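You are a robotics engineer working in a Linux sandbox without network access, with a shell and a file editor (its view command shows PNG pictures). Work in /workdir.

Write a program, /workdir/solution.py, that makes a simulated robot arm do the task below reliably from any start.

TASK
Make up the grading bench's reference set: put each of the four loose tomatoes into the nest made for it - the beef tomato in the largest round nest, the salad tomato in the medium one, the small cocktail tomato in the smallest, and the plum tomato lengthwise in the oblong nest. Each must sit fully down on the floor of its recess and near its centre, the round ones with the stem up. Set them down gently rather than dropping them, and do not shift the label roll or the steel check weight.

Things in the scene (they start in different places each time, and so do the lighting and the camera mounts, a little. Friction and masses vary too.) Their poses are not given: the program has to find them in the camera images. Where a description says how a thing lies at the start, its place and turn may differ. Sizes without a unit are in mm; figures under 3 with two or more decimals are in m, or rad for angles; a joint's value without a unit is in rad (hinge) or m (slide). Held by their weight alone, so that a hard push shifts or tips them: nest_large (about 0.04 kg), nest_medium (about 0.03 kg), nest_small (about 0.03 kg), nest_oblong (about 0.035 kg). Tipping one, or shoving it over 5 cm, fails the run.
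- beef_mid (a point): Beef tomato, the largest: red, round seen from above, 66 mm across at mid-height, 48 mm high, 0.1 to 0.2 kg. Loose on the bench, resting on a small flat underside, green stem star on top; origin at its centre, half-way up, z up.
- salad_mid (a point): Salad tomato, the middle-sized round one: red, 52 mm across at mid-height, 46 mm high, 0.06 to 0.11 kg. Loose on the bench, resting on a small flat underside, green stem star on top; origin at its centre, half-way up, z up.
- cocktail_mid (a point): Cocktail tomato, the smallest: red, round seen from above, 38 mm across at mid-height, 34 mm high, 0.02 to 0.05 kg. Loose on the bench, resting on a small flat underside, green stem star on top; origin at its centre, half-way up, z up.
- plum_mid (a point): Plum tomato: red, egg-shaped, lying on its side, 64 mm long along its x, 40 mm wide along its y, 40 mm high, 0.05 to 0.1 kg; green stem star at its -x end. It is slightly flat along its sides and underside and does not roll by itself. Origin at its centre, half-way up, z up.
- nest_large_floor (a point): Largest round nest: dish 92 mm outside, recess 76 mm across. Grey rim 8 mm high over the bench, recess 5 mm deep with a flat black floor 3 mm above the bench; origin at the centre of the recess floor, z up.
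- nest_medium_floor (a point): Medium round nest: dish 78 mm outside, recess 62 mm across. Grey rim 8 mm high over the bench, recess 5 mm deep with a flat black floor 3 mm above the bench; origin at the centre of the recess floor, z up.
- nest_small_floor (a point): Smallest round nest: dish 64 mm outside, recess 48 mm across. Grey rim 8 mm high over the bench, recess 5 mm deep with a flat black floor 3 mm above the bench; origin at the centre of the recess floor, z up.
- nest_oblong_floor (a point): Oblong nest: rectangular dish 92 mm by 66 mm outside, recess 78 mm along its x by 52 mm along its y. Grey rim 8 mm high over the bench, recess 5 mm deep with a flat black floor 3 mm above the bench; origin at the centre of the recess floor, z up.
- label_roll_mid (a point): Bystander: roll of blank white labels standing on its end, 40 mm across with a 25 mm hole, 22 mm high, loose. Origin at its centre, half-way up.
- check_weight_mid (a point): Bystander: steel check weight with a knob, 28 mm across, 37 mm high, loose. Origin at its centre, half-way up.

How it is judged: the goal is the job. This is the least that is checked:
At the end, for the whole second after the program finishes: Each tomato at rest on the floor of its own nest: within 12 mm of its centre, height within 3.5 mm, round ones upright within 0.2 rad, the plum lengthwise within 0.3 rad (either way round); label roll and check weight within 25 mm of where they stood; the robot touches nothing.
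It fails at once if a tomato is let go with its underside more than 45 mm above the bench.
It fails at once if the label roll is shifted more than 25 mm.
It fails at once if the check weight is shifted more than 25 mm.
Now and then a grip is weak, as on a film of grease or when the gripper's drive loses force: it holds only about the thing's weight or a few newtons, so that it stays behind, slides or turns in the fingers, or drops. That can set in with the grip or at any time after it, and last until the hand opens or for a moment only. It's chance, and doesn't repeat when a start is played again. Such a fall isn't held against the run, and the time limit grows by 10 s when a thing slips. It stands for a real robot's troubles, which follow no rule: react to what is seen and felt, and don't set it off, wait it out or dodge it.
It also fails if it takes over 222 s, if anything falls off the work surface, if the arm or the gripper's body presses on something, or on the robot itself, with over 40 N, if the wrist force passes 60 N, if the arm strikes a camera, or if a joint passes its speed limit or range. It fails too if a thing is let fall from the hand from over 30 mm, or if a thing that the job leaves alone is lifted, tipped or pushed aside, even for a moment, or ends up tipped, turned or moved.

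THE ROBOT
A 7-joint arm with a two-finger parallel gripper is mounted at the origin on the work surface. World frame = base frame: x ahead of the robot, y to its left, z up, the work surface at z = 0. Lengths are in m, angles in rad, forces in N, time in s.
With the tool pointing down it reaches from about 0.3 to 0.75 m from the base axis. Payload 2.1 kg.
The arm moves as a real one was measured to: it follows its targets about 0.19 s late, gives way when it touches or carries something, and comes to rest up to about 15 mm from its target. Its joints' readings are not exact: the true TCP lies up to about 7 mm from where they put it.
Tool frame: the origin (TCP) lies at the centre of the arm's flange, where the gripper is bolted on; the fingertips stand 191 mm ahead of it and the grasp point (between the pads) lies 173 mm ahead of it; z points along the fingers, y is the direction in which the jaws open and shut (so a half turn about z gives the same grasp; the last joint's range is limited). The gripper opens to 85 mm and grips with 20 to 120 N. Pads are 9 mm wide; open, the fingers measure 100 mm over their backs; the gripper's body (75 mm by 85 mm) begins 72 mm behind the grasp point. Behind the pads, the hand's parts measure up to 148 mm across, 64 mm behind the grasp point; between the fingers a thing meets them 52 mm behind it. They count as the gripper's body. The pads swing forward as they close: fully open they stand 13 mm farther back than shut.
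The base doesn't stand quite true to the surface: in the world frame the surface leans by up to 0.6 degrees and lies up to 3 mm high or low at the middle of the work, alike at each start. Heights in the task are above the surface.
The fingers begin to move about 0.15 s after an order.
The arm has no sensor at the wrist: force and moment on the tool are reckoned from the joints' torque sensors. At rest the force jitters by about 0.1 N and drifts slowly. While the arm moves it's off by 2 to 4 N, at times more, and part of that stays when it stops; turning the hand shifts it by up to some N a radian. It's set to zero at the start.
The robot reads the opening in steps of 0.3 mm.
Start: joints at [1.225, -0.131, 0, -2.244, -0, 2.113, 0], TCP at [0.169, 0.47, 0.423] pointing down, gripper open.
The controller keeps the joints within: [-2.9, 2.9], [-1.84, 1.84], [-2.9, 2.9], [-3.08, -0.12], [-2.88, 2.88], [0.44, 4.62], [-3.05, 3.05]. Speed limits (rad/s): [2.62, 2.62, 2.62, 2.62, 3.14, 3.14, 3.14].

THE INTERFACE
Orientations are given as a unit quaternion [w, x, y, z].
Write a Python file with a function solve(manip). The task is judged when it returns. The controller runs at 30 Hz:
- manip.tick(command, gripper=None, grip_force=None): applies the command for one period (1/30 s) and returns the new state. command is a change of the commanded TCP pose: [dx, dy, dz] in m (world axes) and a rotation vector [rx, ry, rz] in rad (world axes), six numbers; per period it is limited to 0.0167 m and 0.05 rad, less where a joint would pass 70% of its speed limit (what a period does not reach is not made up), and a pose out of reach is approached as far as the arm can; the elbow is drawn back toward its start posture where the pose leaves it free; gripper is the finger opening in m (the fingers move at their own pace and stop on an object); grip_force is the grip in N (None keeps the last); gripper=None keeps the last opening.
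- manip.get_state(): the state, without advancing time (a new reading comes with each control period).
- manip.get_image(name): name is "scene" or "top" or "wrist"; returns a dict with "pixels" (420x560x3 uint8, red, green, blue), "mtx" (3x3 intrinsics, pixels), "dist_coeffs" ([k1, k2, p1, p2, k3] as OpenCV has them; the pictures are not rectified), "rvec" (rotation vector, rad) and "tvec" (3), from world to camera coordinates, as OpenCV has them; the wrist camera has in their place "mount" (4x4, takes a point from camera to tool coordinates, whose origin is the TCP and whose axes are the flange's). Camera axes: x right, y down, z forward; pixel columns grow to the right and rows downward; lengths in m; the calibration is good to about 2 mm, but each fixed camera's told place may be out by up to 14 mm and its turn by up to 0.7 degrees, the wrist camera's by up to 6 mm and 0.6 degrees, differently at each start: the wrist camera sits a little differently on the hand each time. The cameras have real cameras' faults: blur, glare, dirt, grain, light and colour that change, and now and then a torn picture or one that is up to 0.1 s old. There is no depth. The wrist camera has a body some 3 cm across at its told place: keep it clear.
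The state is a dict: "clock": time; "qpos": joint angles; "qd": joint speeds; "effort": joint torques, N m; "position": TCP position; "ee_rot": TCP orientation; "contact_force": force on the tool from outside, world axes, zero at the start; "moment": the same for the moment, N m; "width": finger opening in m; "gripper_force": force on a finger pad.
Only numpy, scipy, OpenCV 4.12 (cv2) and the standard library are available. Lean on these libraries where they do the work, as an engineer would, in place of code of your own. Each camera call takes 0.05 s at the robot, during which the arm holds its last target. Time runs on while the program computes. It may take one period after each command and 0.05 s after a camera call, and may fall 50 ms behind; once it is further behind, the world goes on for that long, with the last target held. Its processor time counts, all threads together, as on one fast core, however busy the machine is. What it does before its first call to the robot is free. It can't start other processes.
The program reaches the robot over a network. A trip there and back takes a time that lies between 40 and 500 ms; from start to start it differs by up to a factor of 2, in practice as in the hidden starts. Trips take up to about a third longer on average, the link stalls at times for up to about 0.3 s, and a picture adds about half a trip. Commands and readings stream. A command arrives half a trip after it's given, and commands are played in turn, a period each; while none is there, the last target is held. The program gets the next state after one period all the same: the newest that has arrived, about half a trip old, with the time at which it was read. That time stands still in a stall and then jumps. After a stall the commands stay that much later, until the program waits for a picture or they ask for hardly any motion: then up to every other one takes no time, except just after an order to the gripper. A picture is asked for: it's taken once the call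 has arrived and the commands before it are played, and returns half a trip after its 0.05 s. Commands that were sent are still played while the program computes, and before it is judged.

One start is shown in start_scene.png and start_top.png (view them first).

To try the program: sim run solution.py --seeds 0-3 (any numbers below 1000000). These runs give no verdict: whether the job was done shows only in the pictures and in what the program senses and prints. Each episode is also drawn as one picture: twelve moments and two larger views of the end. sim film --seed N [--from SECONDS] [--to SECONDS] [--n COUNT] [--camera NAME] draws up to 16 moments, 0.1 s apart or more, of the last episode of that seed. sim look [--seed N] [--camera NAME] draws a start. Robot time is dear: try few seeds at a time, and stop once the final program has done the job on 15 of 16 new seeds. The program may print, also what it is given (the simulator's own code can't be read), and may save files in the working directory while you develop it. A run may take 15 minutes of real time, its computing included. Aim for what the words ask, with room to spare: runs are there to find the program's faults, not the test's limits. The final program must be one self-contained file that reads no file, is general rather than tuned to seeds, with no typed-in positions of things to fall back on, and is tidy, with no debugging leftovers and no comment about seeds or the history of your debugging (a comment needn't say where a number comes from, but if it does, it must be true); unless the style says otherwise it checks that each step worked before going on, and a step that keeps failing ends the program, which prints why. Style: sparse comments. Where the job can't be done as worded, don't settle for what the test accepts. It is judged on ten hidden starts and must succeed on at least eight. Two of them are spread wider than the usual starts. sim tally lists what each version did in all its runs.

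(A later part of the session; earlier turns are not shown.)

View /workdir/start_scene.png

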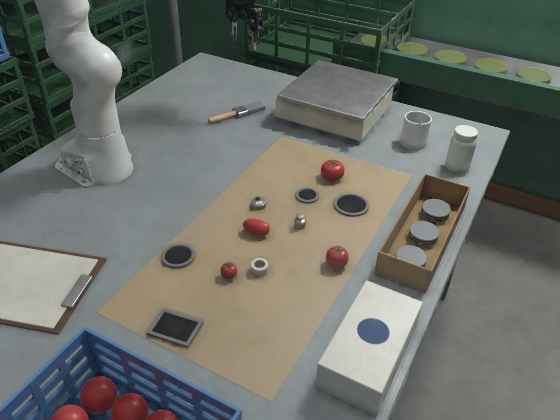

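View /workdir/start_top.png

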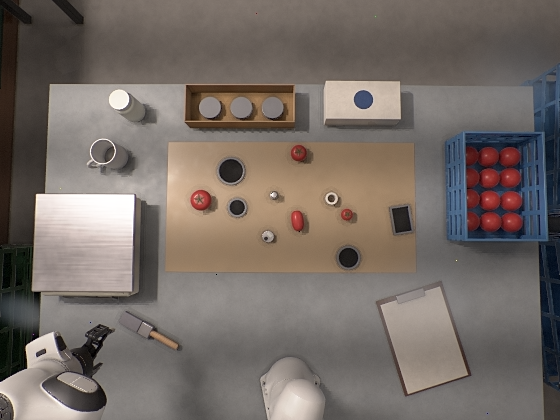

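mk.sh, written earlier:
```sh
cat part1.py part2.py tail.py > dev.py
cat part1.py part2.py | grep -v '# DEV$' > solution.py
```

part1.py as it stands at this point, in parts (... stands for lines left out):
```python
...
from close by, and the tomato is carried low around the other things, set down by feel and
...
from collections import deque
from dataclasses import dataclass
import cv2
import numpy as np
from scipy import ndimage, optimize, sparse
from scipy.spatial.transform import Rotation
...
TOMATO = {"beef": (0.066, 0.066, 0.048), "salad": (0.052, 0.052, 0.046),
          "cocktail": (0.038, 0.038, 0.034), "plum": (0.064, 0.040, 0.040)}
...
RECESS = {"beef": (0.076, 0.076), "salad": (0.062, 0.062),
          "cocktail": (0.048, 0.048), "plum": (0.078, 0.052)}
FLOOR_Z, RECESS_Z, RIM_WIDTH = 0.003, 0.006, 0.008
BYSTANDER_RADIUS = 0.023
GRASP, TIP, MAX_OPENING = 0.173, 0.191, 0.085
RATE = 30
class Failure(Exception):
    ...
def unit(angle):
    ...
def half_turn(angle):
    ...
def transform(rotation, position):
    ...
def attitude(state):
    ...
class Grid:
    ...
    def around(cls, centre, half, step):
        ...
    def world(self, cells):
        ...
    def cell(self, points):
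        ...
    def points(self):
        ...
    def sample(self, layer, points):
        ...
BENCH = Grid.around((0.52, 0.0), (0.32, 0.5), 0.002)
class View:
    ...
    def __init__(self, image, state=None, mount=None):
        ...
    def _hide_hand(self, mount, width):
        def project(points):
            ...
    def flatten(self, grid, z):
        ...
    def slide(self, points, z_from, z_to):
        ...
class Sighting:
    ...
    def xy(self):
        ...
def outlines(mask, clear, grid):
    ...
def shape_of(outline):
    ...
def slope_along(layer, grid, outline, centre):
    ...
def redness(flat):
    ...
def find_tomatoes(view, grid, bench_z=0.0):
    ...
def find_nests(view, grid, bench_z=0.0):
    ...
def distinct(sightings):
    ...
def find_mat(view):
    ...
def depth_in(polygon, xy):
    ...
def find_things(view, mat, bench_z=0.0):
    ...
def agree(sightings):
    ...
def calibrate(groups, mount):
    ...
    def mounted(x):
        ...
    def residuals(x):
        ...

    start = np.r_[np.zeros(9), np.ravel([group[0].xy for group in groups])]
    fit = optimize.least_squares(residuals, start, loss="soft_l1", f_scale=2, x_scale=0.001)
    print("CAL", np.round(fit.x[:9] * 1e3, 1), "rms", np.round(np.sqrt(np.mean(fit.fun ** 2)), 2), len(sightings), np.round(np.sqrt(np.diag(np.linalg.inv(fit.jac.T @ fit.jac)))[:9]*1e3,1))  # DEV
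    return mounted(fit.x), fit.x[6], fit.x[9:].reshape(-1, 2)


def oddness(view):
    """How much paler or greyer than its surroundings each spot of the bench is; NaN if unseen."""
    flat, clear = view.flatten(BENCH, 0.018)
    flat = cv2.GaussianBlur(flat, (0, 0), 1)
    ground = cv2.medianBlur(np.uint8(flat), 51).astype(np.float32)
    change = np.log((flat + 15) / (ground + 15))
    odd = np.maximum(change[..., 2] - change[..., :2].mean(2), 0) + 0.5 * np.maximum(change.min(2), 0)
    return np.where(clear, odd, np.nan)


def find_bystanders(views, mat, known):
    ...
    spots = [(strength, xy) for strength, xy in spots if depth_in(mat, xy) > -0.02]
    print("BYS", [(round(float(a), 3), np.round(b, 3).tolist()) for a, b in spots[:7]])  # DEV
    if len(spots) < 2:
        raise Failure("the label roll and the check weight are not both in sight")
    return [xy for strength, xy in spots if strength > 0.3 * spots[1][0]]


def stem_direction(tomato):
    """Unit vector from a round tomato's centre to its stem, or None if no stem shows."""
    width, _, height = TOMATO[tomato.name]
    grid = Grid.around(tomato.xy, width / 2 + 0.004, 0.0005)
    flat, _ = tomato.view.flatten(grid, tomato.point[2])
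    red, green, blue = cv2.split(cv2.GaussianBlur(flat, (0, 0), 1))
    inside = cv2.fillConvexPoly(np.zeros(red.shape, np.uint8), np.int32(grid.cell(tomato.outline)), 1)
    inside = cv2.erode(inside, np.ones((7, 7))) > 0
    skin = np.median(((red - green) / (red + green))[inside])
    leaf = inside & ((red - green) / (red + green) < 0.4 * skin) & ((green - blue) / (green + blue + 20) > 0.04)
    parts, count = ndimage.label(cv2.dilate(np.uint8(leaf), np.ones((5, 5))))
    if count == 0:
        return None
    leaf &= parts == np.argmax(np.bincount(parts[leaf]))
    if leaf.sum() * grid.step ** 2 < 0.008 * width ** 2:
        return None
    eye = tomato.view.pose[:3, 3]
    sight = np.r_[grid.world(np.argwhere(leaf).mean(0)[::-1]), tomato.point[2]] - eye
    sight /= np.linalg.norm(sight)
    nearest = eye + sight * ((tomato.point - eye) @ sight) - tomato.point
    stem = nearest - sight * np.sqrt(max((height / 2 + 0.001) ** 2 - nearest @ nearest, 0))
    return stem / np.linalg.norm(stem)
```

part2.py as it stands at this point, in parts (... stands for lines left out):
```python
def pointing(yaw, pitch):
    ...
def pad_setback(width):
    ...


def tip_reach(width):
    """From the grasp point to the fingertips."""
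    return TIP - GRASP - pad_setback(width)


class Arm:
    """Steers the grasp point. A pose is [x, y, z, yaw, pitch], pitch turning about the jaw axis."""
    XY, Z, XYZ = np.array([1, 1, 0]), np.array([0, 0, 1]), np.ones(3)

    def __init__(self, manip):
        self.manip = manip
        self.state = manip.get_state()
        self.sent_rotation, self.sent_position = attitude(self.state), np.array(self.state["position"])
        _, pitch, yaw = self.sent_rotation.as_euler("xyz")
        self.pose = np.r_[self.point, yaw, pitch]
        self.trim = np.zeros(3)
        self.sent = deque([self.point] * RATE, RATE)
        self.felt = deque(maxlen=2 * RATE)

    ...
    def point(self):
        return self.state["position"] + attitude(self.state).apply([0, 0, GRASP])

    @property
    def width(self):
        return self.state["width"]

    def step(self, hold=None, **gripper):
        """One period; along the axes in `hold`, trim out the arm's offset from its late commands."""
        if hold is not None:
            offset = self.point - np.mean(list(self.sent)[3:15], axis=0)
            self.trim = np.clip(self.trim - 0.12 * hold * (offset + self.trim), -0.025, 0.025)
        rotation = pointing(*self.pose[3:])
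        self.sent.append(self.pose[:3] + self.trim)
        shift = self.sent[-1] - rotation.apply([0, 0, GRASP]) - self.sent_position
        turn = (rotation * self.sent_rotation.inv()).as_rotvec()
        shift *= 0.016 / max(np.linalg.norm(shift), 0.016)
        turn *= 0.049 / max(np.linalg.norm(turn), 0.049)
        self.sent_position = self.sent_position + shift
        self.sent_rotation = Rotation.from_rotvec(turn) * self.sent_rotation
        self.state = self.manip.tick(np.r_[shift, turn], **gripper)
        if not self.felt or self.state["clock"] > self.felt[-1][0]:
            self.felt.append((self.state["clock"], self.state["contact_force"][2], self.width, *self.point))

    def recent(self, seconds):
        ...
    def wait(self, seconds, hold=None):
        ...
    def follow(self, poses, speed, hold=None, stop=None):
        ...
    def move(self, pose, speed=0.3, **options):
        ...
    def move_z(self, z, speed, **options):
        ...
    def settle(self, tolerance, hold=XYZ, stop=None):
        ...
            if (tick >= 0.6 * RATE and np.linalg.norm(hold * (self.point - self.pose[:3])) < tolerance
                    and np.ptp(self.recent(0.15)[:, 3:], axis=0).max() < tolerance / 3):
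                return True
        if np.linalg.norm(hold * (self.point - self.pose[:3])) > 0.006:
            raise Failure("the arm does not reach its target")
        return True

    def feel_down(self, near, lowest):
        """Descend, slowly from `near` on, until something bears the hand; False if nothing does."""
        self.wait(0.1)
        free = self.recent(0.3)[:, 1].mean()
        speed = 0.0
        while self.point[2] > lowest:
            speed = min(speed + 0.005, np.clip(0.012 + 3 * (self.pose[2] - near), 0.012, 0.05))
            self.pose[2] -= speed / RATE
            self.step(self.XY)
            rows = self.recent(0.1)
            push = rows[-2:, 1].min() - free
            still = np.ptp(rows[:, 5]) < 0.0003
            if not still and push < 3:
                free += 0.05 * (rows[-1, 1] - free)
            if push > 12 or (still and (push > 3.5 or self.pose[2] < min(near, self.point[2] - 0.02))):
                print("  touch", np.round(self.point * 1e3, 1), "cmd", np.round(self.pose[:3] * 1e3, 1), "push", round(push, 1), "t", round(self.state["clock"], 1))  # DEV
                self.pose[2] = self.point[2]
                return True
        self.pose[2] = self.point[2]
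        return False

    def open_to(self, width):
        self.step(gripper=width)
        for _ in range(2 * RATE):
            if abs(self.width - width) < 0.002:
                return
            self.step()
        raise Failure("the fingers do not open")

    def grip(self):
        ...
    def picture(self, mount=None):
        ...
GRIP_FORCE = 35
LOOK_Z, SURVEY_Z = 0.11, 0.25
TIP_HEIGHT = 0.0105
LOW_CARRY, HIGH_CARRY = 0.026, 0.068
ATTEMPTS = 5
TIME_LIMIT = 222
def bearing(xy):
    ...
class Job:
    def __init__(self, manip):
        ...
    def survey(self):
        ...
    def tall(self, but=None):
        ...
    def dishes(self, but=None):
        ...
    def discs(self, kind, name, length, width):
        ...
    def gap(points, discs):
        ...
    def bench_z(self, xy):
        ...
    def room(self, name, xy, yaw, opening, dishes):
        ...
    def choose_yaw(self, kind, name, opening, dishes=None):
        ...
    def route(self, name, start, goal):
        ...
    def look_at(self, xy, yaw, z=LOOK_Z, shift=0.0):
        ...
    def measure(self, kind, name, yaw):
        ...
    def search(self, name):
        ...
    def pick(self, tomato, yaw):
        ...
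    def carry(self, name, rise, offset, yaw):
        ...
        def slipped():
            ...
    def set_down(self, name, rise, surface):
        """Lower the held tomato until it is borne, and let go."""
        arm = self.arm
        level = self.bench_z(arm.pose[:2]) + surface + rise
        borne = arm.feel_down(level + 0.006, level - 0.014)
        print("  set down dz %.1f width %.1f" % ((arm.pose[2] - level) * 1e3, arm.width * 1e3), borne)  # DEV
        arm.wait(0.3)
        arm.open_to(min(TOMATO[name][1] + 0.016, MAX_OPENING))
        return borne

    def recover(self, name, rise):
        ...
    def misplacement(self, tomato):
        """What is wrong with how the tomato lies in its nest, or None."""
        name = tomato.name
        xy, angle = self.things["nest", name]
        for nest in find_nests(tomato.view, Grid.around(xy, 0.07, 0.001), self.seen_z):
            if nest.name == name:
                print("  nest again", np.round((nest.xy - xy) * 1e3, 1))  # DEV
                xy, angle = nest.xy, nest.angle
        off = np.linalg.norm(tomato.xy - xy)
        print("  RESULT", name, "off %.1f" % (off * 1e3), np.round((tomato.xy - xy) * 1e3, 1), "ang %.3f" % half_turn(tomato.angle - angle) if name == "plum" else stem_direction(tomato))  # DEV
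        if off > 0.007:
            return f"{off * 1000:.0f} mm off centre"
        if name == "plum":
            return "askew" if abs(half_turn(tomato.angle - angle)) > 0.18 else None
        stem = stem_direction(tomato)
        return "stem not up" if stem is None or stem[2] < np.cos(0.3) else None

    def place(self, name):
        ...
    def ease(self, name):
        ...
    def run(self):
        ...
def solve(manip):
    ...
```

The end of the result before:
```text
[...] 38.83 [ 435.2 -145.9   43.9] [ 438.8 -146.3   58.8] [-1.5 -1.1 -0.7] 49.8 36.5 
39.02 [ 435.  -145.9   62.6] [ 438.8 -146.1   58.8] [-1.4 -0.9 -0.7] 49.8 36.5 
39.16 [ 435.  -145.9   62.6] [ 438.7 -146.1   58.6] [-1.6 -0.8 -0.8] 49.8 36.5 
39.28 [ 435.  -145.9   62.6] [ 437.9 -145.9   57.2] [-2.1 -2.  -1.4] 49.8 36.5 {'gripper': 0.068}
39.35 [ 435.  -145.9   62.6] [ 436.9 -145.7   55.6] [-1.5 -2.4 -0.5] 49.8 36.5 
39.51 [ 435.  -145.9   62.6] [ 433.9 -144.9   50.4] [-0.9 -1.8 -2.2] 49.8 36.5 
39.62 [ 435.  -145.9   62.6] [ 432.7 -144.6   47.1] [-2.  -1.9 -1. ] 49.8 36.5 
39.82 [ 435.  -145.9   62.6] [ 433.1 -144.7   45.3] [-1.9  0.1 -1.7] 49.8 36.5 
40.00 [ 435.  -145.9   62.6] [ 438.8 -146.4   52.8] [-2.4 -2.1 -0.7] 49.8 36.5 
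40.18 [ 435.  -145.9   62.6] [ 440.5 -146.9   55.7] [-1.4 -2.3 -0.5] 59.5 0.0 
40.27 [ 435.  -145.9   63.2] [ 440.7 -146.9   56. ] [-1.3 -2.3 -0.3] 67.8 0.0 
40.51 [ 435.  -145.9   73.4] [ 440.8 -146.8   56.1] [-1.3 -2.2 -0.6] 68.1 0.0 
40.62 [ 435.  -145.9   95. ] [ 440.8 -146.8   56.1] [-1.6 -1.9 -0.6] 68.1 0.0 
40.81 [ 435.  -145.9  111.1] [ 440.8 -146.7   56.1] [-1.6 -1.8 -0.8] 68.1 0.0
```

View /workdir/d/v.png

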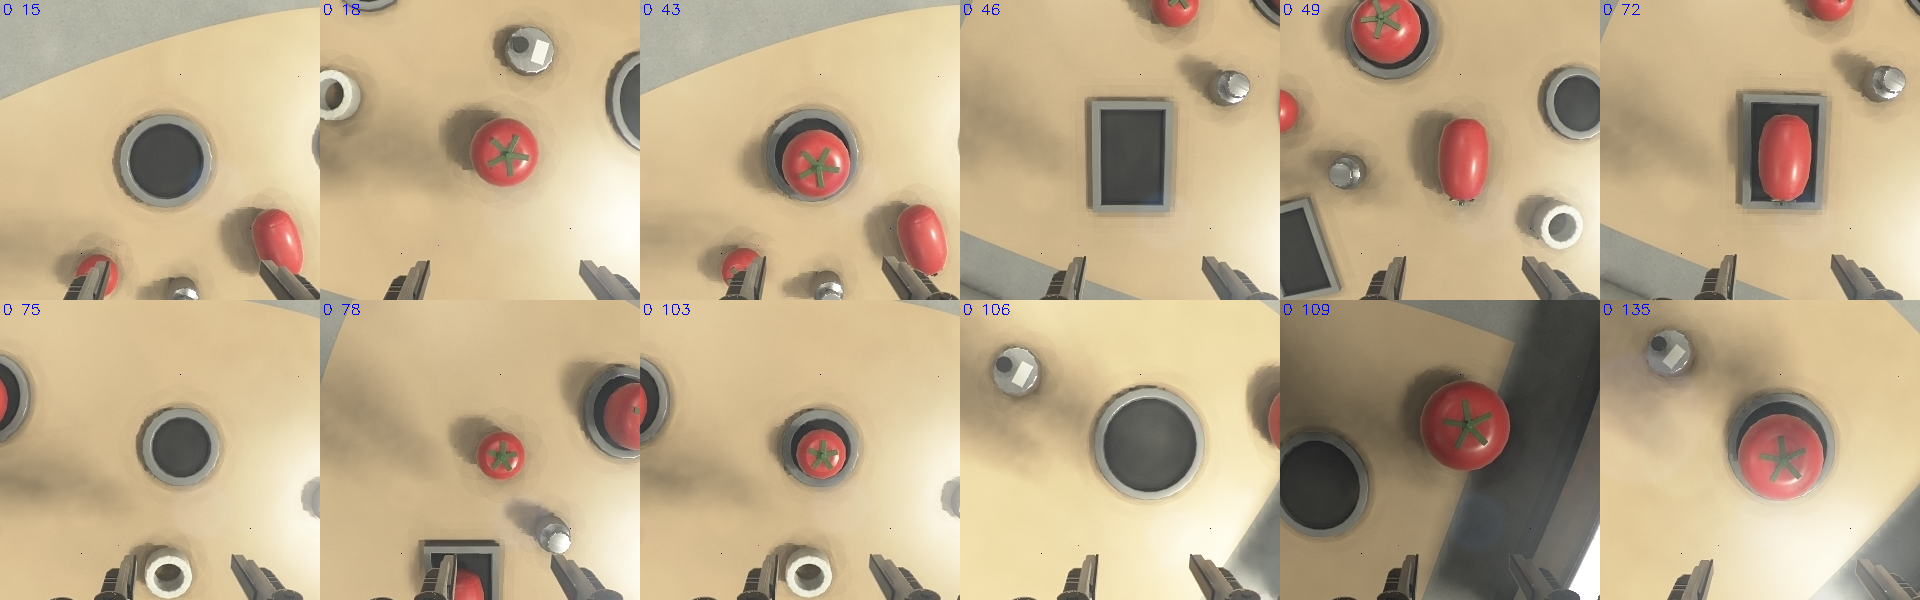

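```bash
cd /workdir; cat > fr.py <<'E'
import pickle,sys,numpy as np,glob
from part1 import *
np.set_printoptions(suppress=True,precision=2,linewidth=200)
DH=[(0,.333,0),(0,0,-1),(0,.316,1),(.0825,0,1),(-.0825,.384,-1),(0,0,1),(.088,.107,1)]
def fk(q):
    T=np.eye(4); F=[]
    for (a,d,al),t in zip(DH,q):
        T=T@transform(Rotation.from_euler('x',al*np.pi/2),[a,0,0])@transform(Rotation.from_euler('z',t),[0,0,d]); F.append(T)
    F=np.array(F); return T,np.vstack([np.cross(F[:,:3,2],T[:3,3]-F[:,:3,3]).T,F[:,:3,2].T])
for r in sys.argv[1:]:
    log,ims=pickle.load(open(glob.glob('d/run_%03d*'%int(r))[0],'rb'))
    s=log[500][2]; print(fk(s['qpos'])[0][:3,3]*1e3-s['position']*1e3)
    P=log[0][2]['position'].copy(); R=attitude(log[0][2]); still=0; last=np.zeros(7); H=[]
    for i,(c,kw,s) in enumerate(log):
        P=P+c[:3]; R=Rotation.from_rotvec(c[3:])*R; H.append(P)
        last=np.where(abs(s['qd'])>.01,np.sign(s['qd']),last)
        if i>30 and np.ptp(H[-25:],axis=0).max()<.002 and i%8==0 and s['clock']<80:
            J=fk(s['qpos'])[1]; e=np.r_[P-s['position'],(R*attitude(s).inv()).as_rotvec()]
            print('%.1f'%s['clock'],np.linalg.pinv(J)@e*1e3,last,s['qpos'][[2,4]],'%.0f'%s['gripper_force'])
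E
python3 fr.py 0
```

```text
[0.   0.   0.03]
5.3 [ -1.86   1.3   -1.75  14.48  11.91 -32.3   17.61] [-1.  1.  1.  1.  1. -1. -1.] [-0.46  0.03] 0
5.5 [  6.77   1.9  -10.41  15.07  10.14 -33.75 263.55] [-1.  1.  1.  1.  1. -1. -1.] [-0.46  0.03] 0
5.8 [ 18.68   2.04 -22.5   15.25   6.09 -34.95 606.43] [-1.  1.  1.  1.  1. -1. -1.] [-0.44  0.03] 0
6.1 [ 29.52   1.06 -30.43  14.39   0.67 -34.43 881.67] [-1.  1.  1.  1.  1. -1.  1.] [-0.41  0.03] 0
6.3 [ 32.47   0.08 -33.13  13.2   -2.48 -33.29 970.01] [-1.  1.  1.  1.  1. -1.  1.] [-0.38  0.03] 0
6.6 [ 24.17  -1.18 -25.42  11.94  -3.17 -32.31 739.29] [-1.  1.  1.  1.  1. -1.  1.] [-0.35  0.03] 0
6.9 [ 14.07  -2.06 -15.07  11.26  -2.6  -31.99 436.48] [-1.  1.  1.  1.  1. -1.  1.] [-0.33  0.03] 0
7.2 [  3.66  -2.9   -4.81  10.69  -2.23 -31.83 125.81] [-1.  1.  1.  1.  1. -1.  1.] [-0.31  0.03] 0
8.2 [  1.    -4.64  -0.95   9.35  -8.62 -31.66  17.87] [-1.  1.  1.  1.  1. -1.  1.] [-0.23  0.03] 0
8.5 [  3.29  -4.66  -3.29   9.2   -9.2  -31.36  89.1 ] [-1.  1.  1.  1.  1. -1.  1.] [-0.23  0.03] 0
8.7 [ 12.8   -4.75 -12.78   8.63 -11.36 -29.95 381.68] [-1.  1.  1.  1.  1. -1.  1.] [-0.23  0.03] 0
9.0 [ 23.86  -5.03 -23.88   7.69 -14.1  -27.71 723.43] [-1.  1.  1.  1.  1. -1.  1.] [-0.22  0.03] 0
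9.3 [ 31.41  -5.68 -30.95   6.46 -17.06 -25.15 950.77] [-1.  1.  1.  1.  1. -1.  1.] [-0.2   0.03] 0
9.6 [  32.95   -5.96  -32.69    6.02  -18.02  -24.25 1002.65] [-1.  1.  1.  1.  1. -1.  1.] [-0.2   0.03] 0
9.8 [ 26.59  -5.89 -26.58   6.62 -17.24 -25.64 809.52] [-1.  1.  1.  1.  1. -1.  1.] [-0.19  0.03] 0
10.1 [ 14.72  -5.65 -14.74   7.77 -15.38 -28.22 441.03] [-1.  1.  1.  1.  1. -1.  1.] [-0.18  0.03] 0
10.4 [  4.79  -5.51  -5.22   8.63 -13.92 -29.99 137.68] [-1.  1.  1.  1.  1. -1.  1.] [-0.17  0.03] 0
11.8 [  1.42  -5.98  -1.25   8.02 -16.72 -29.65  18.45] [-1.  1.  1.  1.  1. -1.  1.] [-0.13  0.03] 0
14.8 [ -0.84  -9.62  -0.64 -16.78  -7.03  20.92 -12.36] [-1.  1.  1. -1. -1.  1. -1.] [-0.07  0.02] 0
18.1 [  2.11   6.88  -0.03  17.87  -3.98 -30.44  -5.21] [ 1.  1.  1.  1. -1. -1.  1.] [ 0.12 -0.07] 0
20.8 [ -4.76 -30.53   6.76 -42.49  10.03  25.89  -7.87] [ 1. -1. -1. -1.  1.  1.  1.] [ 0.07 -0.05] 0
27.9 [ -4.04 -35.17   5.77 -42.     7.68   0.44  -5.15] [ 1. -1. -1. -1.  1.  1. -1.] [ 0.02 -0.03] 0
28.2 [ -3.92 -24.14   5.75 -26.23   7.74  -1.9   -5.39] [ 1. -1. -1. -1.  1.  1. -1.] [ 0.02 -0.03] 0
29.3 [ -3.8  -15.57   5.84 -13.25   7.72  -5.05  -5.75] [ 1. -1. -1. -1.  1.  1. -1.] [ 0.02 -0.03] 0
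29.6 [ -3.83 -15.57   5.86 -13.25   7.72  -5.05  -5.82] [ 1. -1. -1. -1.  1.  1. -1.] [ 0.02 -0.03] 0
29.8 [ -3.83 -15.55   5.87 -13.25   7.69  -5.05  -5.88] [ 1. -1. -1. -1. -1.  1. -1.] [ 0.02 -0.03] 18
30.1 [ -3.78 -13.03   5.91 -13.18   7.65  -5.31  -6.08] [ 1. -1. -1.  1.  1. -1. -1.] [ 0.02 -0.03] 36
37.9 [ -3.89   3.49   2.32  13.17  17.55 -20.54 -12.05] [-1.  1.  1.  1.  1.  1. -1.] [-0.12  0.01] 36
38.1 [ -3.9   -1.69   1.37   6.14  14.79 -19.77  -9.96] [-1.  1.  1.  1.  1.  1. -1.] [-0.11  0.01] 36
40.0 [ -1.91 -32.42  -1.16  -6.44   2.18 -32.77  -2.18] [-1. -1.  1.  1.  1.  1. -1.] [-0.07  0.01] 36
40.3 [ -1.66 -25.44  -1.3   -6.25   1.13 -32.85  -1.4 ] [-1. -1.  1.  1.  1.  1. -1.] [-0.06  0.01] 0
49.1 [ -0.57 -24.42   1.62 -33.94  11.31  23.98  11.51] [ 1. -1. -1. -1. -1.  1.  1.] [ 0.04 -0.03] 0
51.7 [  1.74 -27.39   2.9  -38.91  12.05  27.43  14.57] [ 1. -1. -1. -1.  1.  1.  1.] [ 0.02 -0.02] 0
58.1 [  0.28 -33.69   1.79 -31.86   9.15  -9.77  10.47] [ 1. -1. -1. -1.  1. -1.  1.] [ 0.01 -0.02] 0
58.3 [  0.31 -27.88   1.78 -24.3    9.19 -10.62  10.45] [ 1. -1. -1. -1.  1. -1.  1.] [ 0.01 -0.02] 0
58.6 [  0.32 -26.54   1.8  -22.55   9.22 -10.75  10.44] [ 1. -1. -1. -1.  1. -1.  1.] [ 0.01 -0.02] 0
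58.9 [  0.29 -26.54   1.79 -22.5    9.24 -10.75  10.41] [ 1. -1. -1. -1.  1. -1.  1.] [ 0.01 -0.02] 0
59.2 [  0.28 -26.55   1.8  -22.49   9.26 -10.75  10.4 ] [ 1. -1. -1. -1.  1. -1.  1.] [ 0.01 -0.02] 0
59.4 [  0.38 -25.42   1.79 -22.38   9.05 -10.71  10.33] [ 1. -1. -1. -1. -1.  1.  1.] [ 0.01 -0.02] 36
59.7 [  0.32 -23.87   1.76 -19.77   9.09 -11.03  10.26] [ 1. -1. -1. -1. -1. -1.  1.] [ 0.01 -0.02] 36
61.3 [ -0.43 -28.     2.64 -19.51  11.47 -23.76   8.28] [ 1. -1. -1. -1. -1. -1.  1.] [ 0.01 -0.02] 36
65.6 [ -5.    13.87   7.18  26.42   7.35 -30.3  -11.79] [-1.  1. -1.  1. -1. -1. -1.] [ 0.01 -0.02] 36
68.5 [ -6.09  15.06   6.56  17.24   6.52  -5.33 -11.95] [-1.  1. -1.  1. -1. -1. -1.] [ 0.01 -0.02] 36
68.8 [ -6.09  14.09   6.57  17.06   6.51  -5.34 -11.95] [-1.  1. -1.  1. -1. -1. -1.] [ 0.01 -0.02] 0
72.0 [ -2.87  11.53   1.76  23.91  11.27 -31.31  10.11] [ 1.  1. -1.  1. -1. -1.  1.] [ 0.01 -0.02] 0
75.1 [  0.58 -25.01  -0.12 -31.99   5.67  23.13  12.79] [ 1. -1.  1. -1.  1.  1.  1.] [ 0.04 -0.02] 0
78.1 [-11.45   4.88   6.69  12.64  18.95 -27.91 -24.45] [-1.  1. -1.  1.  1. -1. -1.] [-0.06  0.01] 0
```

```bash
cd /workdir; cat > fr2.py <<'E'
import sys; runs=sys.argv[1:]; sys.argv=sys.argv[:1]
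from fr import *
for r in runs:
    log,ims=pickle.load(open(glob.glob('d/run_%03d*'%int(r))[0],'rb'))
    P=log[0][2]['position'].copy(); R=attitude(log[0][2]); Q=np.array([l[2]['qpos'] for l in log]); at=[i for n,im,i in ims[1:]]
    for i,(c,kw,s) in enumerate(log):
        P=P+c[:3]; R=Rotation.from_rotvec(c[3:])*R
        if i in at:
            J=fk(s['qpos'])[1]; e=np.r_[P-s['position'],(R*attitude(s).inv()).as_rotvec()]
            dq=np.linalg.pinv(J)@e
            K=np.diag([40,30,50,25,35,25,10])+J.T@np.diag([750]*3+[15]*3)@J
            K2=np.diag([40,30,50,25,35,25,10])+J.T@np.diag([400]*3+[15]*3)@J
            print('%5.1f'%s['clock'],K@dq,K2@dq,np.sign(Q[i]-Q[i-25]).astype(int))
E
python3 fr2.py 0
```

```text
  5.0 [-0.47 -1.04 -0.4   1.18  0.47 -0.87 -0.25] [-0.26 -0.45 -0.17  0.67  0.49 -0.97 -0.25] [-1  1  1  1  1 -1 -1]
  8.2 [-0.3  -1.67 -0.41  1.11 -0.29 -0.91  0.37] [-0.23 -0.82 -0.34  0.57 -0.29 -0.98  0.37] [-1  1  1  1 -1  1  1]
 11.5 [-0.32 -2.03 -0.47  1.34 -0.69 -0.81  0.39] [-0.22 -1.04 -0.37  0.7  -0.68 -0.9   0.39] [-1 -1  1  1 -1 -1  1]
 14.7 [-0.69 -0.44 -0.71 -1.06 -0.44  0.48 -0.34] [-0.31 -0.47 -0.33 -0.67 -0.44  0.6  -0.34] [-1  1  1 -1  1  1 -1]
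 18.0 [ 0.5   0.1   0.34  0.77 -0.26 -0.88 -0.18] [ 0.37  0.29  0.21  0.49 -0.26 -0.97 -0.18] [ 1  1  1  1 -1 -1  1]
 43.4 [-0.56 -0.31 -0.66  0.73 -0.24 -0.9   0.07] [-0.32 -0.01 -0.42  0.39 -0.24 -0.98  0.07] [-1  1  1  1 -1 -1 -1]
 46.3 [-1.1   0.39 -1.03  0.66 -0.48 -0.93 -0.31] [-0.52  0.47 -0.55  0.46 -0.45 -0.99 -0.31] [-1  1  1  1 -1 -1 -1]
 49.0 [ 0.14 -1.8   0.3  -1.56  0.68  0.4   0.38] [-0.06 -1.4   0.1  -1.12  0.68  0.59  0.38] [ 1 -1 -1 -1  1  1  1]
 72.0 [-0.77  0.66 -0.35  0.63  0.66 -0.92  0.37] [-0.59  0.65 -0.2   0.49  0.67 -0.99  0.37] [ 1  1  1  1 -1 -1  1]
 75.0 [-0.07 -1.81 -0.08 -1.64  0.41  0.41  0.37] [-0.14 -1.43 -0.15 -1.14  0.41  0.6   0.37] [ 1 -1  1 -1  1  1  1]
 77.9 [-1.21  0.13 -0.35  0.71  0.74 -0.9  -0.31] [-0.8   0.29  0.05  0.43  0.74 -0.99 -0.31] [-1  1 -1  1  1 -1 -1]
103.2 [ 0.21 -0.23  0.49  0.72  0.71 -0.9  -0.  ] [ 0.05  0.04  0.33  0.39  0.71 -0.98 -0.  ] [ 1  1 -1  1  1 -1  1]
106.4 [ 0.88  0.29  0.62  0.75 -0.23 -0.87 -0.07] [ 0.57  0.4   0.33  0.49 -0.24 -0.96 -0.07] [ 1  1  1  1 -1 -1  1]
108.9 [ 1.08 -1.46  1.24 -1.07  0.57 -0.84  0.25] [ 0.51 -0.93  0.69 -0.87  0.55 -0.72  0.25] [ 1  1 -1 -1  1  1  1]
134.9 [ 0.97  0.16  1.28  0.77  0.48 -0.89 -0.02] [ 0.49  0.32  0.82  0.48  0.47 -0.98 -0.02] [ 1  1  1  1  1 -1 -1]
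```

```bash
cd /workdir; python3 - <<'E'
s=open('part1.py').read()
a=s.index('def oddness'); b=s.index('def stem_direction')
s=s[:a]+'''def paleness(view, covered):
    """How much paler or greyer each spot is than a ring around it; NaN where it is out of sight."""
    flat, clear = view.flatten(BENCH, 0.018)
    logs = np.log(flat + 15)
    pale = logs[..., 2] - 0.8 * logs[..., :2].mean(2)
    pale[covered] = np.percentile(pale[clear], 25)
    fine = cv2.GaussianBlur(pale, (0, 0), 1.5)
    ring = [np.roll(fine, np.round(17 * unit(a)).astype(int), (0, 1)) for a in np.arange(16) * np.pi / 8]
    return np.where(clear, cv2.GaussianBlur(pale, (0, 0), 5) - np.sort(ring, axis=0)[11], np.nan)


def find_bystanders(views, mat, known):
    """Places of the small pale things that are not among the known discs."""
    covered = np.zeros(BENCH.size[::-1], np.uint8)
    for xy, radius in known:
        cv2.circle(covered, tuple(map(int, BENCH.cell(xy).round())), int(radius / BENCH.step) + 2, 1, -1)
    pale = np.ma.masked_invalid([paleness(view, covered > 0) for view in views]).mean(0).filled(0)
    peaks = np.argwhere((pale == ndimage.maximum_filter(pale, 21)) & (pale > 0.008) & (covered == 0))
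    spots = sorted(((pale[r, c], BENCH.world((c, r))) for r, c in peaks), key=lambda spot: -spot[0])
    spots = [(strength, xy) for strength, xy in spots if depth_in(mat, xy) > -0.01]
    print("BYS", [(round(float(a), 3), np.round(b, 3).tolist()) for a, b in spots[:6]])  # DEV
    if len(spots) < 2:
        raise Failure("the label roll and the check weight are not both in sight")
    return [xy for strength, xy in spots if strength > 0.25 * spots[1][0]]


def nest_around(tomato, xy, angle, bench_z):
    """Centre of a tomato's nest, known to be near xy, from what shows of its rim."""
    length, width = RECESS[tomato.name]
    normals = unit(np.linspace(0, 2 * np.pi, 60, endpoint=False)).T
    edge = normals * width / 2
    if length != width:
        edge = normals / np.abs(normals).max(1, keepdims=True)
        normals, edge = np.trunc(edge * 1.001), edge * (length / 2, width / 2)
    turn = np.array([unit(angle), unit(angle + np.pi / 2)])
    normals, edge = normals @ turn, edge @ turn
    grid, z = Grid.around(xy, 0.08, 0.001), bench_z + RECESS_Z
    light = np.log(tomato.view.flatten(grid, z)[0][..., 1] + 10)
    hidden = cv2.fillConvexPoly(np.zeros_like(light), np.int32(
        grid.cell(tomato.view.slide(tomato.outline, tomato.point[2], z))), 1)
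    centres = Grid.around(xy, 0.015, 0.00075).points().reshape(-1, 1, 2)
    outer, inner = centres + edge + 0.0015 * normals, centres + edge - 0.0015 * normals
    shown = grid.sample(hidden, outer) + grid.sample(hidden, inner) == 0
    rise = np.clip(grid.sample(light, outer) - grid.sample(light, inner), 0, 1) * shown
    score = ndimage.gaussian_filter(rise.reshape(2 * [int(np.sqrt(len(centres)))] + [-1]).mean(2), 1)
    return centres[np.argmax(score), 0] if score.max() > 0.04 else xy


'''+s[b:]
open('part1.py','w').write(s)

s=open('part2.py').read()
s=s.replace('''class Arm:
''','''# Modified Denavit-Hartenberg rows: length, offset, twist in quarter turns.
LINKS = [(0, 0.333, 0), (0, 0, -1), (0, 0.316, 1), (0.0825, 0, 1), (-0.0825, 0.384, -1), (0, 0, 1), (0.088, 0.107, 1)]
LINK_FRAMES = [transform(Rotation.from_euler("x", twist * np.pi / 2), (a, 0, 0)) @ transform(Rotation.identity(), (0, 0, d))
               for a, d, twist in LINKS]
# An approximate model of why the arm rests short of its target: springs against load and friction.
JOINT_SPRINGS, TOOL_SPRINGS = np.diag([40, 30, 50, 25, 35, 25, 10]), np.diag([400] * 3 + [15] * 3)
JOINT_LOAD = np.array([0, -0.48, 0, -0.32, 0.1, -0.2, 0])
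JOINT_FRICTION = np.array([0.4, 0.8, 0.3, 0.72, 0.4, 0.7, 0.3])


def jacobian(joints):
    frame, frames = np.eye(4), []
    for link, (c, s) in zip(LINK_FRAMES, unit(joints).T):
        frame = frame @ link @ np.array([[c, -s, 0, 0], [s, c, 0, 0], [0, 0, 1, 0], [0, 0, 0, 1]])
        frames.append(frame[:3])
    axes, origins = np.array(frames)[:, :, 2], np.array(frames)[:, :, 3]
    return np.hstack([np.cross(axes, origins[-1] - origins), axes]).T


class Arm:
''')
s=s.replace('''        self.trim = np.zeros(3)
''','''        self.trim = np.zeros(3)
        self.aimed = (self.sent_position, self.sent_rotation)
        self.heading, self.drag = np.zeros(7), np.zeros(7)
''')
s=s.replace('''    def step(self, hold''','''    def lead(self, position, rotation):
        """How far to command the flange past its aim so that friction leaves it on its aim."""
        jac = jacobian(np.asarray(self.state["qpos"]))
        if self.aimed:
            twist = np.r_[position - self.aimed[0], (rotation * self.aimed[1].inv()).as_rotvec()]
            self.heading = np.clip(self.heading + np.linalg.pinv(jac, 0.02) @ twist / 0.002, -1, 1)
        self.aimed = (position, rotation)
        self.drag += 0.4 * (JOINT_LOAD + JOINT_FRICTION * self.heading - self.drag)
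        return jac @ np.linalg.solve(JOINT_SPRINGS + jac.T @ TOOL_SPRINGS @ jac, self.drag)

    def step(self, hold''')
s=s.replace('''        shift = self.sent[-1] - rotation.apply([0, 0, GRASP]) - self.sent_position
        turn = (rotation * self.sent_rotation.inv()).as_rotvec()
''','''        position = self.sent[-1] - rotation.apply([0, 0, GRASP])
        lead = self.lead(position, rotation)
        shift = position + lead[:3] - self.sent_position
        turn = (Rotation.from_rotvec(lead[3:]) * rotation * self.sent_rotation.inv()).as_rotvec()
''')
a=s.index('    def feel_down'); b=s.index('    def open_to')
s=s[:a]+'''    def feel_down(self, near, lowest):
        """Descend, slowly from `near` on, until something bears the hand; False if nothing does."""
        free = self.recent(0.3)[:, 1].mean()
        speed, borne = 0.0, False
        while self.point[2] > lowest and not borne:
            speed = min(speed + 0.005, np.clip(0.012 + 3 * (self.pose[2] - near), 0.012, 0.05))
            self.pose[2] -= speed / RATE
            self.step(self.XY)
            rows = self.recent(0.1)
            push = rows[-2:, 1].min() - free
            still = np.ptp(rows[:, 5]) < 0.0003
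            if not still and push < 3:
                free += 0.05 * (rows[-1, 1] - free)
            stalled = self.pose[2] < min(near - 0.025, self.point[2] - 0.02) and np.ptp(self.recent(0.6)[:, 5]) < 0.0006
            borne = push > 12 or (still and push > 3.5) or stalled
        print("  touch", np.round(self.point * 1e3, 1), "cmd", np.round(self.pose[:3] * 1e3, 1), "push", round(push, 1), "t", round(self.state["clock"], 1))  # DEV
        self.pose[2], self.aimed = self.point[2], None
        self.step()
        return borne

'''+s[b:]
a=s.index('        xy, angle = self.things["nest", name]\n        for nest'); b=s.index('        off = np.linalg.norm(tomato.xy - xy)')
s=s[:a]+'''        xy, angle = self.things["nest", name]
        print("  nest again", np.round((nest_around(tomato, xy, angle, self.seen_z) - xy) * 1e3, 1))  # DEV
        xy = nest_around(tomato, xy, angle, self.seen_z)
        self.things["nest", name] = (xy, angle)
'''+s[b:]
s=s.replace("        arm.wait(0.3)\n","")
open('part2.py','w').write(s)
E
cat > t2.py <<'E'
from part1 import *
import pickle,glob,time
for f in sorted(glob.glob('d/sv_*')):
    d=pickle.load(open(f,'rb')); top=View(d[0][1]); mat=find_mat(top); V=[View(x[1],x[2]) for x in d[1:]]; A=[]
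    for v in V+[top]: A+=find_things(v,mat)
    T=agree(A); sh=np.median([g[0].xy-g[-1].xy for g in T.values() if len(g)>1 and g[-1].view is top],axis=0); top.pose[:2,3]+=sh
    t=time.process_time()
    find_bystanders(V+[top],mat+sh,[(g[0].xy+(sh if g[0].view is top else 0),(TOMATO[k[1]][0]/2 if k[0]=='tomato' else RECESS[k[1]][0]/2+.008+.008*(k[1]=='plum'))) for k,g in T.items()]); print(time.process_time()-t)
E
python3 t2.py; sh mk.sh; sim run dev.py --seeds 0,1
```

```text
BYS [(0.069, [0.614, -0.11]), (0.039, [0.774, 0.13]), (0.022, [0.52, 0.284]), (0.02, [0.544, 0.094])]
0.16361976300000003
BYS [(0.154, [0.56, -0.21]), (0.08, [0.526, 0.198]), (0.061, [0.626, -0.024]), (0.015, [0.446, -0.308]), (0.014, [0.56, -0.014]), (0.012, [0.668, -0.062])]
0.11668438800000014
BYS [(0.084, [0.558, -0.162]), (0.083, [0.508, 0.166]), (0.076, [0.578, 0.022]), (0.034, [0.422, 0.446]), (0.032, [0.772, 0.056]), (0.03, [0.502, 0.426])]
0.11368217500000011
BYS [(0.155, [0.55, 0.176]), (0.086, [0.54, -0.032]), (0.072, [0.586, -0.162]), (0.039, [0.596, 0.408]), (0.022, [0.434, 0.406]), (0.022, [0.402, 0.406])]
0.1573673470000001
BYS [(0.139, [0.54, 0.032]), (0.094, [0.558, -0.146]), (0.056, [0.53, 0.154]), (0.043, [0.772, 0.152]), (0.041, [0.772, 0.192]), (0.035, [0.772, 0.046])]
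0.15496360299999967
BYS [(0.141, [0.544, 0.178]), (0.1, [0.686, -0.272]), (0.083, [0.492, 0.054]), (0.048, [0.772, 0.142]), (0.045, [0.772, 0.19]), (0.041, [0.772, 0.07])]
0.15755914999999998
seed 0: ran (142.53 s, 0.22 s of it while the program computed)
  peaks (forces smoothed over 0.04 s; joint_speed as a share of its limit): {'wrist_N': 13.41, 'joint_speed': 0.45}
  printed:
    CAL [-2.6  0.6  0.3  1.4 -3.3 -0.   4.1  0.4 -0.9] rms 0.35 12 [2.1 1.9 1.9 4.8 5.3 1.  3.1 5.9 5.5]
    BYS [(0.06, [0.614, -0.11]), (0.056, [0.776, 0.252]), (0.034, [0.774, 0.126]), (0.032, [0.774, 0.06]), (0.031, [0.776, 0.224]), (0.022, [0.52, 0.28])]
      saw nest salad [529.4 -93.2] moved [0.4 1.3] scale 1.001 q 0.70 ang -2.55 yaw -0.18 t 14.5 
      saw tomato salad [ 573.6 -314.2] moved [3.3 0.6] scale 0.991 q 0.21 ang -2.58 yaw -0.50 t 17.4 [-0.06649202  0.04277664  0.99686959]
      touch [ 574.7 -314.9   12.4] cmd [ 573.6 -314.2   -4. ] push 3.8 t 23.2
      bench felt 3.4 expected 4.1 seen 4.1
      grip 49.8 err [ 0.5 -0.7 -0.2] after [-1.2  0.5  0.8] F 36.5 t 26.3
      route 29 gaps [0.076 0.034 0.034]
      touch [530.6 -93.6  30.5] cmd [530.1 -93.4   9.9] push 3.7 t 34.6
      set down dz -1.6 width 49.8 True
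      saw tomato salad [535.1 -94.3] moved [ 5.7 -1. ] scale 0.992 q 0.17 ang 0.82 yaw -0.17 t 38.9 [-0.0525825   0.06429846  0.99654442]
      nest again [ 0.8 -0.8]
      RESULT salad off 5.0 [ 5.  -0.3] [-0.0525825   0.06429846  0.99654442]
    salad: in its nest at 39 s
      saw nest cocktail [597.8   1. ] moved [-0.4  2.9] scale 1.008 q 0.66 ang 0.94 yaw -0.00 t 41.4 
      saw tomato cocktail [ 574.4 -190.2] moved [2.8 0.3] scale 0.947 q 0.21 ang 3.01 yaw -1.19 t 44.3 [-0.07327966  0.08313995  0.99383995]
      touch [ 575.8 -190.5   15.4] cmd [ 574.4 -190.2   -2.5] push 3.6 t 50.5
      bench felt 2.5 expected 3.4 seen 4.1
      grip 35.0 err [-1.2  0.4  0.9] after [ 2.9 -0.7 -0.7] F 35.7 t 54.7
      route 37 gaps [0.044 0.035 0.065]
      touch [596.3   0.9  32.7] cmd [596.9   1.   12.9] push 4.1 t 64.3
      set down dz -0.4 width 35.0 True
      saw tomato cocktail [599.8   1.6] moved [2.1 0.6] scale 0.995 q 0.15 ang 1.59 yaw 0.00 t 68.5 [-0.09122033  0.03768468  0.99511744]
      nest again [0.8 0.8]
      RESULT cocktail off 1.3 [ 1.3 -0.2] [-0.09122033  0.03768468  0.99511744]
    cocktail: in its nest at 68 s
      saw nest beef [494.2  49.7] moved [-1.8  2.6] scale 0.994 q 0.71 ang 0.95 yaw 0.27 t 70.9 
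      saw tomato beef [670.1 210.4] moved [-6.   5.3] scale 0.982 q 0.20 ang -2.41 yaw 0.29 t 73.8 [-0.06231063  0.03352639  0.99749354]
      touch [671.5 210.7   8.8] cmd [670.1 210.4 -11.5] push 3.6 t 79.4
      bench felt 4.0 expected 2.9 seen 4.1
      grip 64.8 err [-1.5 -0.6  1.1] after [ 2.3  0.9 -0.9] F 9.3 t 84.6
      route 48 gaps [0.048 0.013 0.013]
    beef: slipped at 86 s
      width after slip -0.0 F 4.2 [0.675 0.213 0.069]
      saw tomato beef [671.3 211. ] moved [-0.6  1.5] scale 0.991 q 0.21 ang 3.08 yaw 0.30 t 92.9 [-0.06421008  0.03185712  0.99742779]
      touch [672.8 211.    8.4] cmd [671.3 211.   -8.4] push 3.6 t 98.5
      bench felt 3.6 expected 4.0 seen 4.1
      grip 63.4 err [ 0.9 -0.2 -1. ] after [-2.  -0.6  0.6] F 39.2 t 101.5
      route 49 gaps [0.047 0.011 0.011]
      touch [497.1  50.2  25.6] cmd [495.   49.9   7.4] push 3.5 t 110.6
      set down dz -2.3 width 63.4 True
      saw tomato beef [499.9  50.9] moved [5.7 1.2] scale 0.979 q 0.17 ang -2.58 yaw 0.27 t 114.7 [-0.04876949  0.06536734  0.99666878]
      nest again [0.  0.8]
      RESULT beef off 5.7 [5.7 0.5] [-0.04876949  0.06536734  0.99666878]
    beef: in its nest at 115 s
      saw nest plum [532.5 169.5] moved [-3.2  5.6] scale 1.002 q 0.70 ang 3.03 yaw -0.09 t 117.2 
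      saw tomato plum [392.5 300.1] moved [-7.1 12.1] scale 0.970 q 0.22 ang 2.80 yaw -0.25 t 120.0 None
      touch [394.3 301.2  13.1] cmd [392.5 300.1  -3.2] push 5.2 t 125.3
      bench felt 0.7 expected 3.6 seen 4.1
      grip 38.4 err [-1.5 -0.7  0.9] after [ 2.8  1.5 -0.8] F 35.8 t 129.2
      route 23 gaps [0.062 0.015 0.015]
      touch [531.7 169.7  31.9] cmd [531.4 169.6  16.9] push 4.0 t 136.7
      set down dz -1.2 width 38.4 True
      saw tomato plum [532.8 170. ] moved [0.2 0.6] scale 0.946 q 0.16 ang 3.10 yaw -0.11 t 140.7 None
      nest again [0. 0.]
      RESULT plum off 0.6 [0.2 0.6] ang 0.067
    plum: in its nest at 141 s
    d/run_002_523.pk
seed 1: ran (131.82 s, 0.33 s of it while the program computed)
  peaks (forces smoothed over 0.04 s; joint_speed as a share of its limit): {'wrist_N': 10.16, 'joint_speed': 0.52}
  printed:
    CAL [-2.3 -3.   0.5  3.8 -1.2 -0.   4.3  1.2 -2.6] rms 0.36 9 [2.  1.9 1.9 4.6 4.9 1.  3.2 5.9 5.8]
    BYS [(0.158, [0.55, 0.176]), (0.097, [0.54, -0.03]), (0.066, [0.584, -0.158]), (0.047, [0.504, 0.412]), (0.046, [0.774, 0.27]), (0.045, [0.462, 0.418])]
      saw nest beef [449.  -26.9] moved [-1.6  1.1] scale 0.987 q 0.84 ang 1.04 yaw -0.06 t 14.2 
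      saw tomato beef [ 501.8 -183.6] moved [ 1.4 -0.1] scale 0.990 q 0.27 ang 2.71 yaw -0.35 t 16.8 [-0.03646093 -0.02550833  0.99900947]
      touch [ 503.  -183.9    6.5] cmd [ 501.8 -183.6   -4.6] push 3.8 t 22.1
      bench felt 1.7 expected 4.3 seen 4.3
      grip 63.4 err [ 0.1  0.6 -0.3] after [-0.9 -0.7  1. ] F 40.4 t 25.0
      route 20 gaps [0.027 0.027 0.032]
      touch [448.9 -27.4  26.3] cmd [448.9 -26.9   9. ] push 3.7 t 32.9
      set down dz -0.9 width 63.4 True
      saw tomato beef [454.7 -27. ] moved [ 5.7 -0.1] scale 1.005 q 0.23 ang 2.06 yaw -0.06 t 37.0 [-0.00462113 -0.03830553  0.99925539]
      nest again [0.7 0. ]
      RESULT beef off 4.9 [ 4.9 -0.1] [-0.00462113 -0.03830553  0.99925539]
    beef: in its nest at 37 s
      saw nest salad [ 406.1 -156.5] moved [-0.9 -2. ] scale 0.982 q 0.87 ang 1.19 yaw -0.36 t 39.4 
      saw tomato salad [624.7 151.8] moved [-3.7  6. ] scale 0.984 q 0.27 ang 2.46 yaw 0.23 t 42.8 [-0.01775932 -0.04019765  0.99903391]
      touch [625.5 152.2  12.3] cmd [624.7 151.8  -9.4] push 3.7 t 49.0
      bench felt 3.4 expected 1.7 seen 4.3
      grip 49.8 err [-1.4 -0.4  1.3] after [ 3.   0.7 -0.6] F 36.7 t 52.9
      route 59 gaps [0.027 0.027 0.076]
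      touch [ 405.7 -155.8   29.6] cmd [ 404.8 -156.    18.4] push 3.8 t 62.1
      set down dz -0.9 width 49.8 True
      saw tomato salad [ 407.4 -155.8] moved [1.2 0.7] scale 0.986 q 0.23 ang 2.09 yaw -0.37 t 66.1 [-0.003076   -0.03956645  0.99921221]
      nest again [0.7 0. ]
      RESULT salad off 0.9 [0.5 0.7] [-0.003076   -0.03956645  0.99921221]
    salad: in its nest at 66 s
      saw nest cocktail [ 666.9 -206.6] moved [1.2 1.5] scale 0.988 q 0.88 ang 1.12 yaw -0.30 t 68.9 
      saw tomato cocktail [616.3 372.6] moved [-6.3  7. ] scale 0.972 q 0.27 ang 3.00 yaw -0.52 t 72.8 [-0.03949138 -0.02774268  0.99883471]
      touch [617.1 372.4  16.8] cmd [616.3 372.6  -0.8] push 3.5 t 78.2
      bench felt 3.9 expected 3.2 seen 4.3
      grip 35.0 err [1.1 1.6 0.3] after [-1.4 -1.5 -0.6] F 36.0 t 81.2
      route 73 gaps [0.012 0.012 0.051]
      touch [ 668.1 -206.4   35.3] cmd [ 667.  -206.7   19.9] push 4.1 t 91.3
      set down dz 3.2 width 34.7 True
      saw tomato cocktail [ 668.  -204.6] moved [1.1 2. ] scale 0.980 q 0.25 ang 2.26 yaw -0.30 t 95.2 [-0.01405999 -0.03739367  0.9992017 ]
      nest again [0.8 0.7]
      RESULT cocktail off 1.3 [0.4 1.2] [-0.01405999 -0.03739367  0.9992017 ]
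    cocktail: in its nest at 95 s
      saw nest plum [ 596.3 -377. ] moved [ 2.2 -0.2] scale 1.004 q 0.85 ang 2.75 yaw -0.37 t 97.9 
      saw tomato plum [529.4 384. ] moved [-8.4  7.5] scale 0.987 q 0.27 ang 0.98 yaw 0.97 t 102.6 None
      touch [530.4 384.9  17. ] cmd [529.4 384.    2.8] push 3.6 t 108.5
      bench felt 2.5 expected 3.8 seen 4.3
      grip 38.4 err [ 1.2  1.3 -0.5] after [-2.6 -2.3 -0.4] F 36.9 t 111.0
      route 104 gaps [-0.02  -0.02   0.133]
      touch [ 598.8 -377.6   32.7] cmd [ 598.  -377.7   19.2] push 3.9 t 126.0
      set down dz 1.6 width 38.4 True
      saw tomato plum [ 600.5 -378.5] moved [ 4.2 -1.5] scale 1.002 q 0.21 ang 2.77 yaw -0.39 t 130.0 None
      nest again [ 0.  -0.8]
      RESULT plum off 4.3 [ 4.2 -0.7] ang 0.022
    plum: in its nest at 130 s
    d/run_001_2188.pk
seed 0 drawn, picture: /workdir/pics/film_27_0.png
seed 1 drawn, picture: /workdir/pics/film_27_1.png
2 run
```

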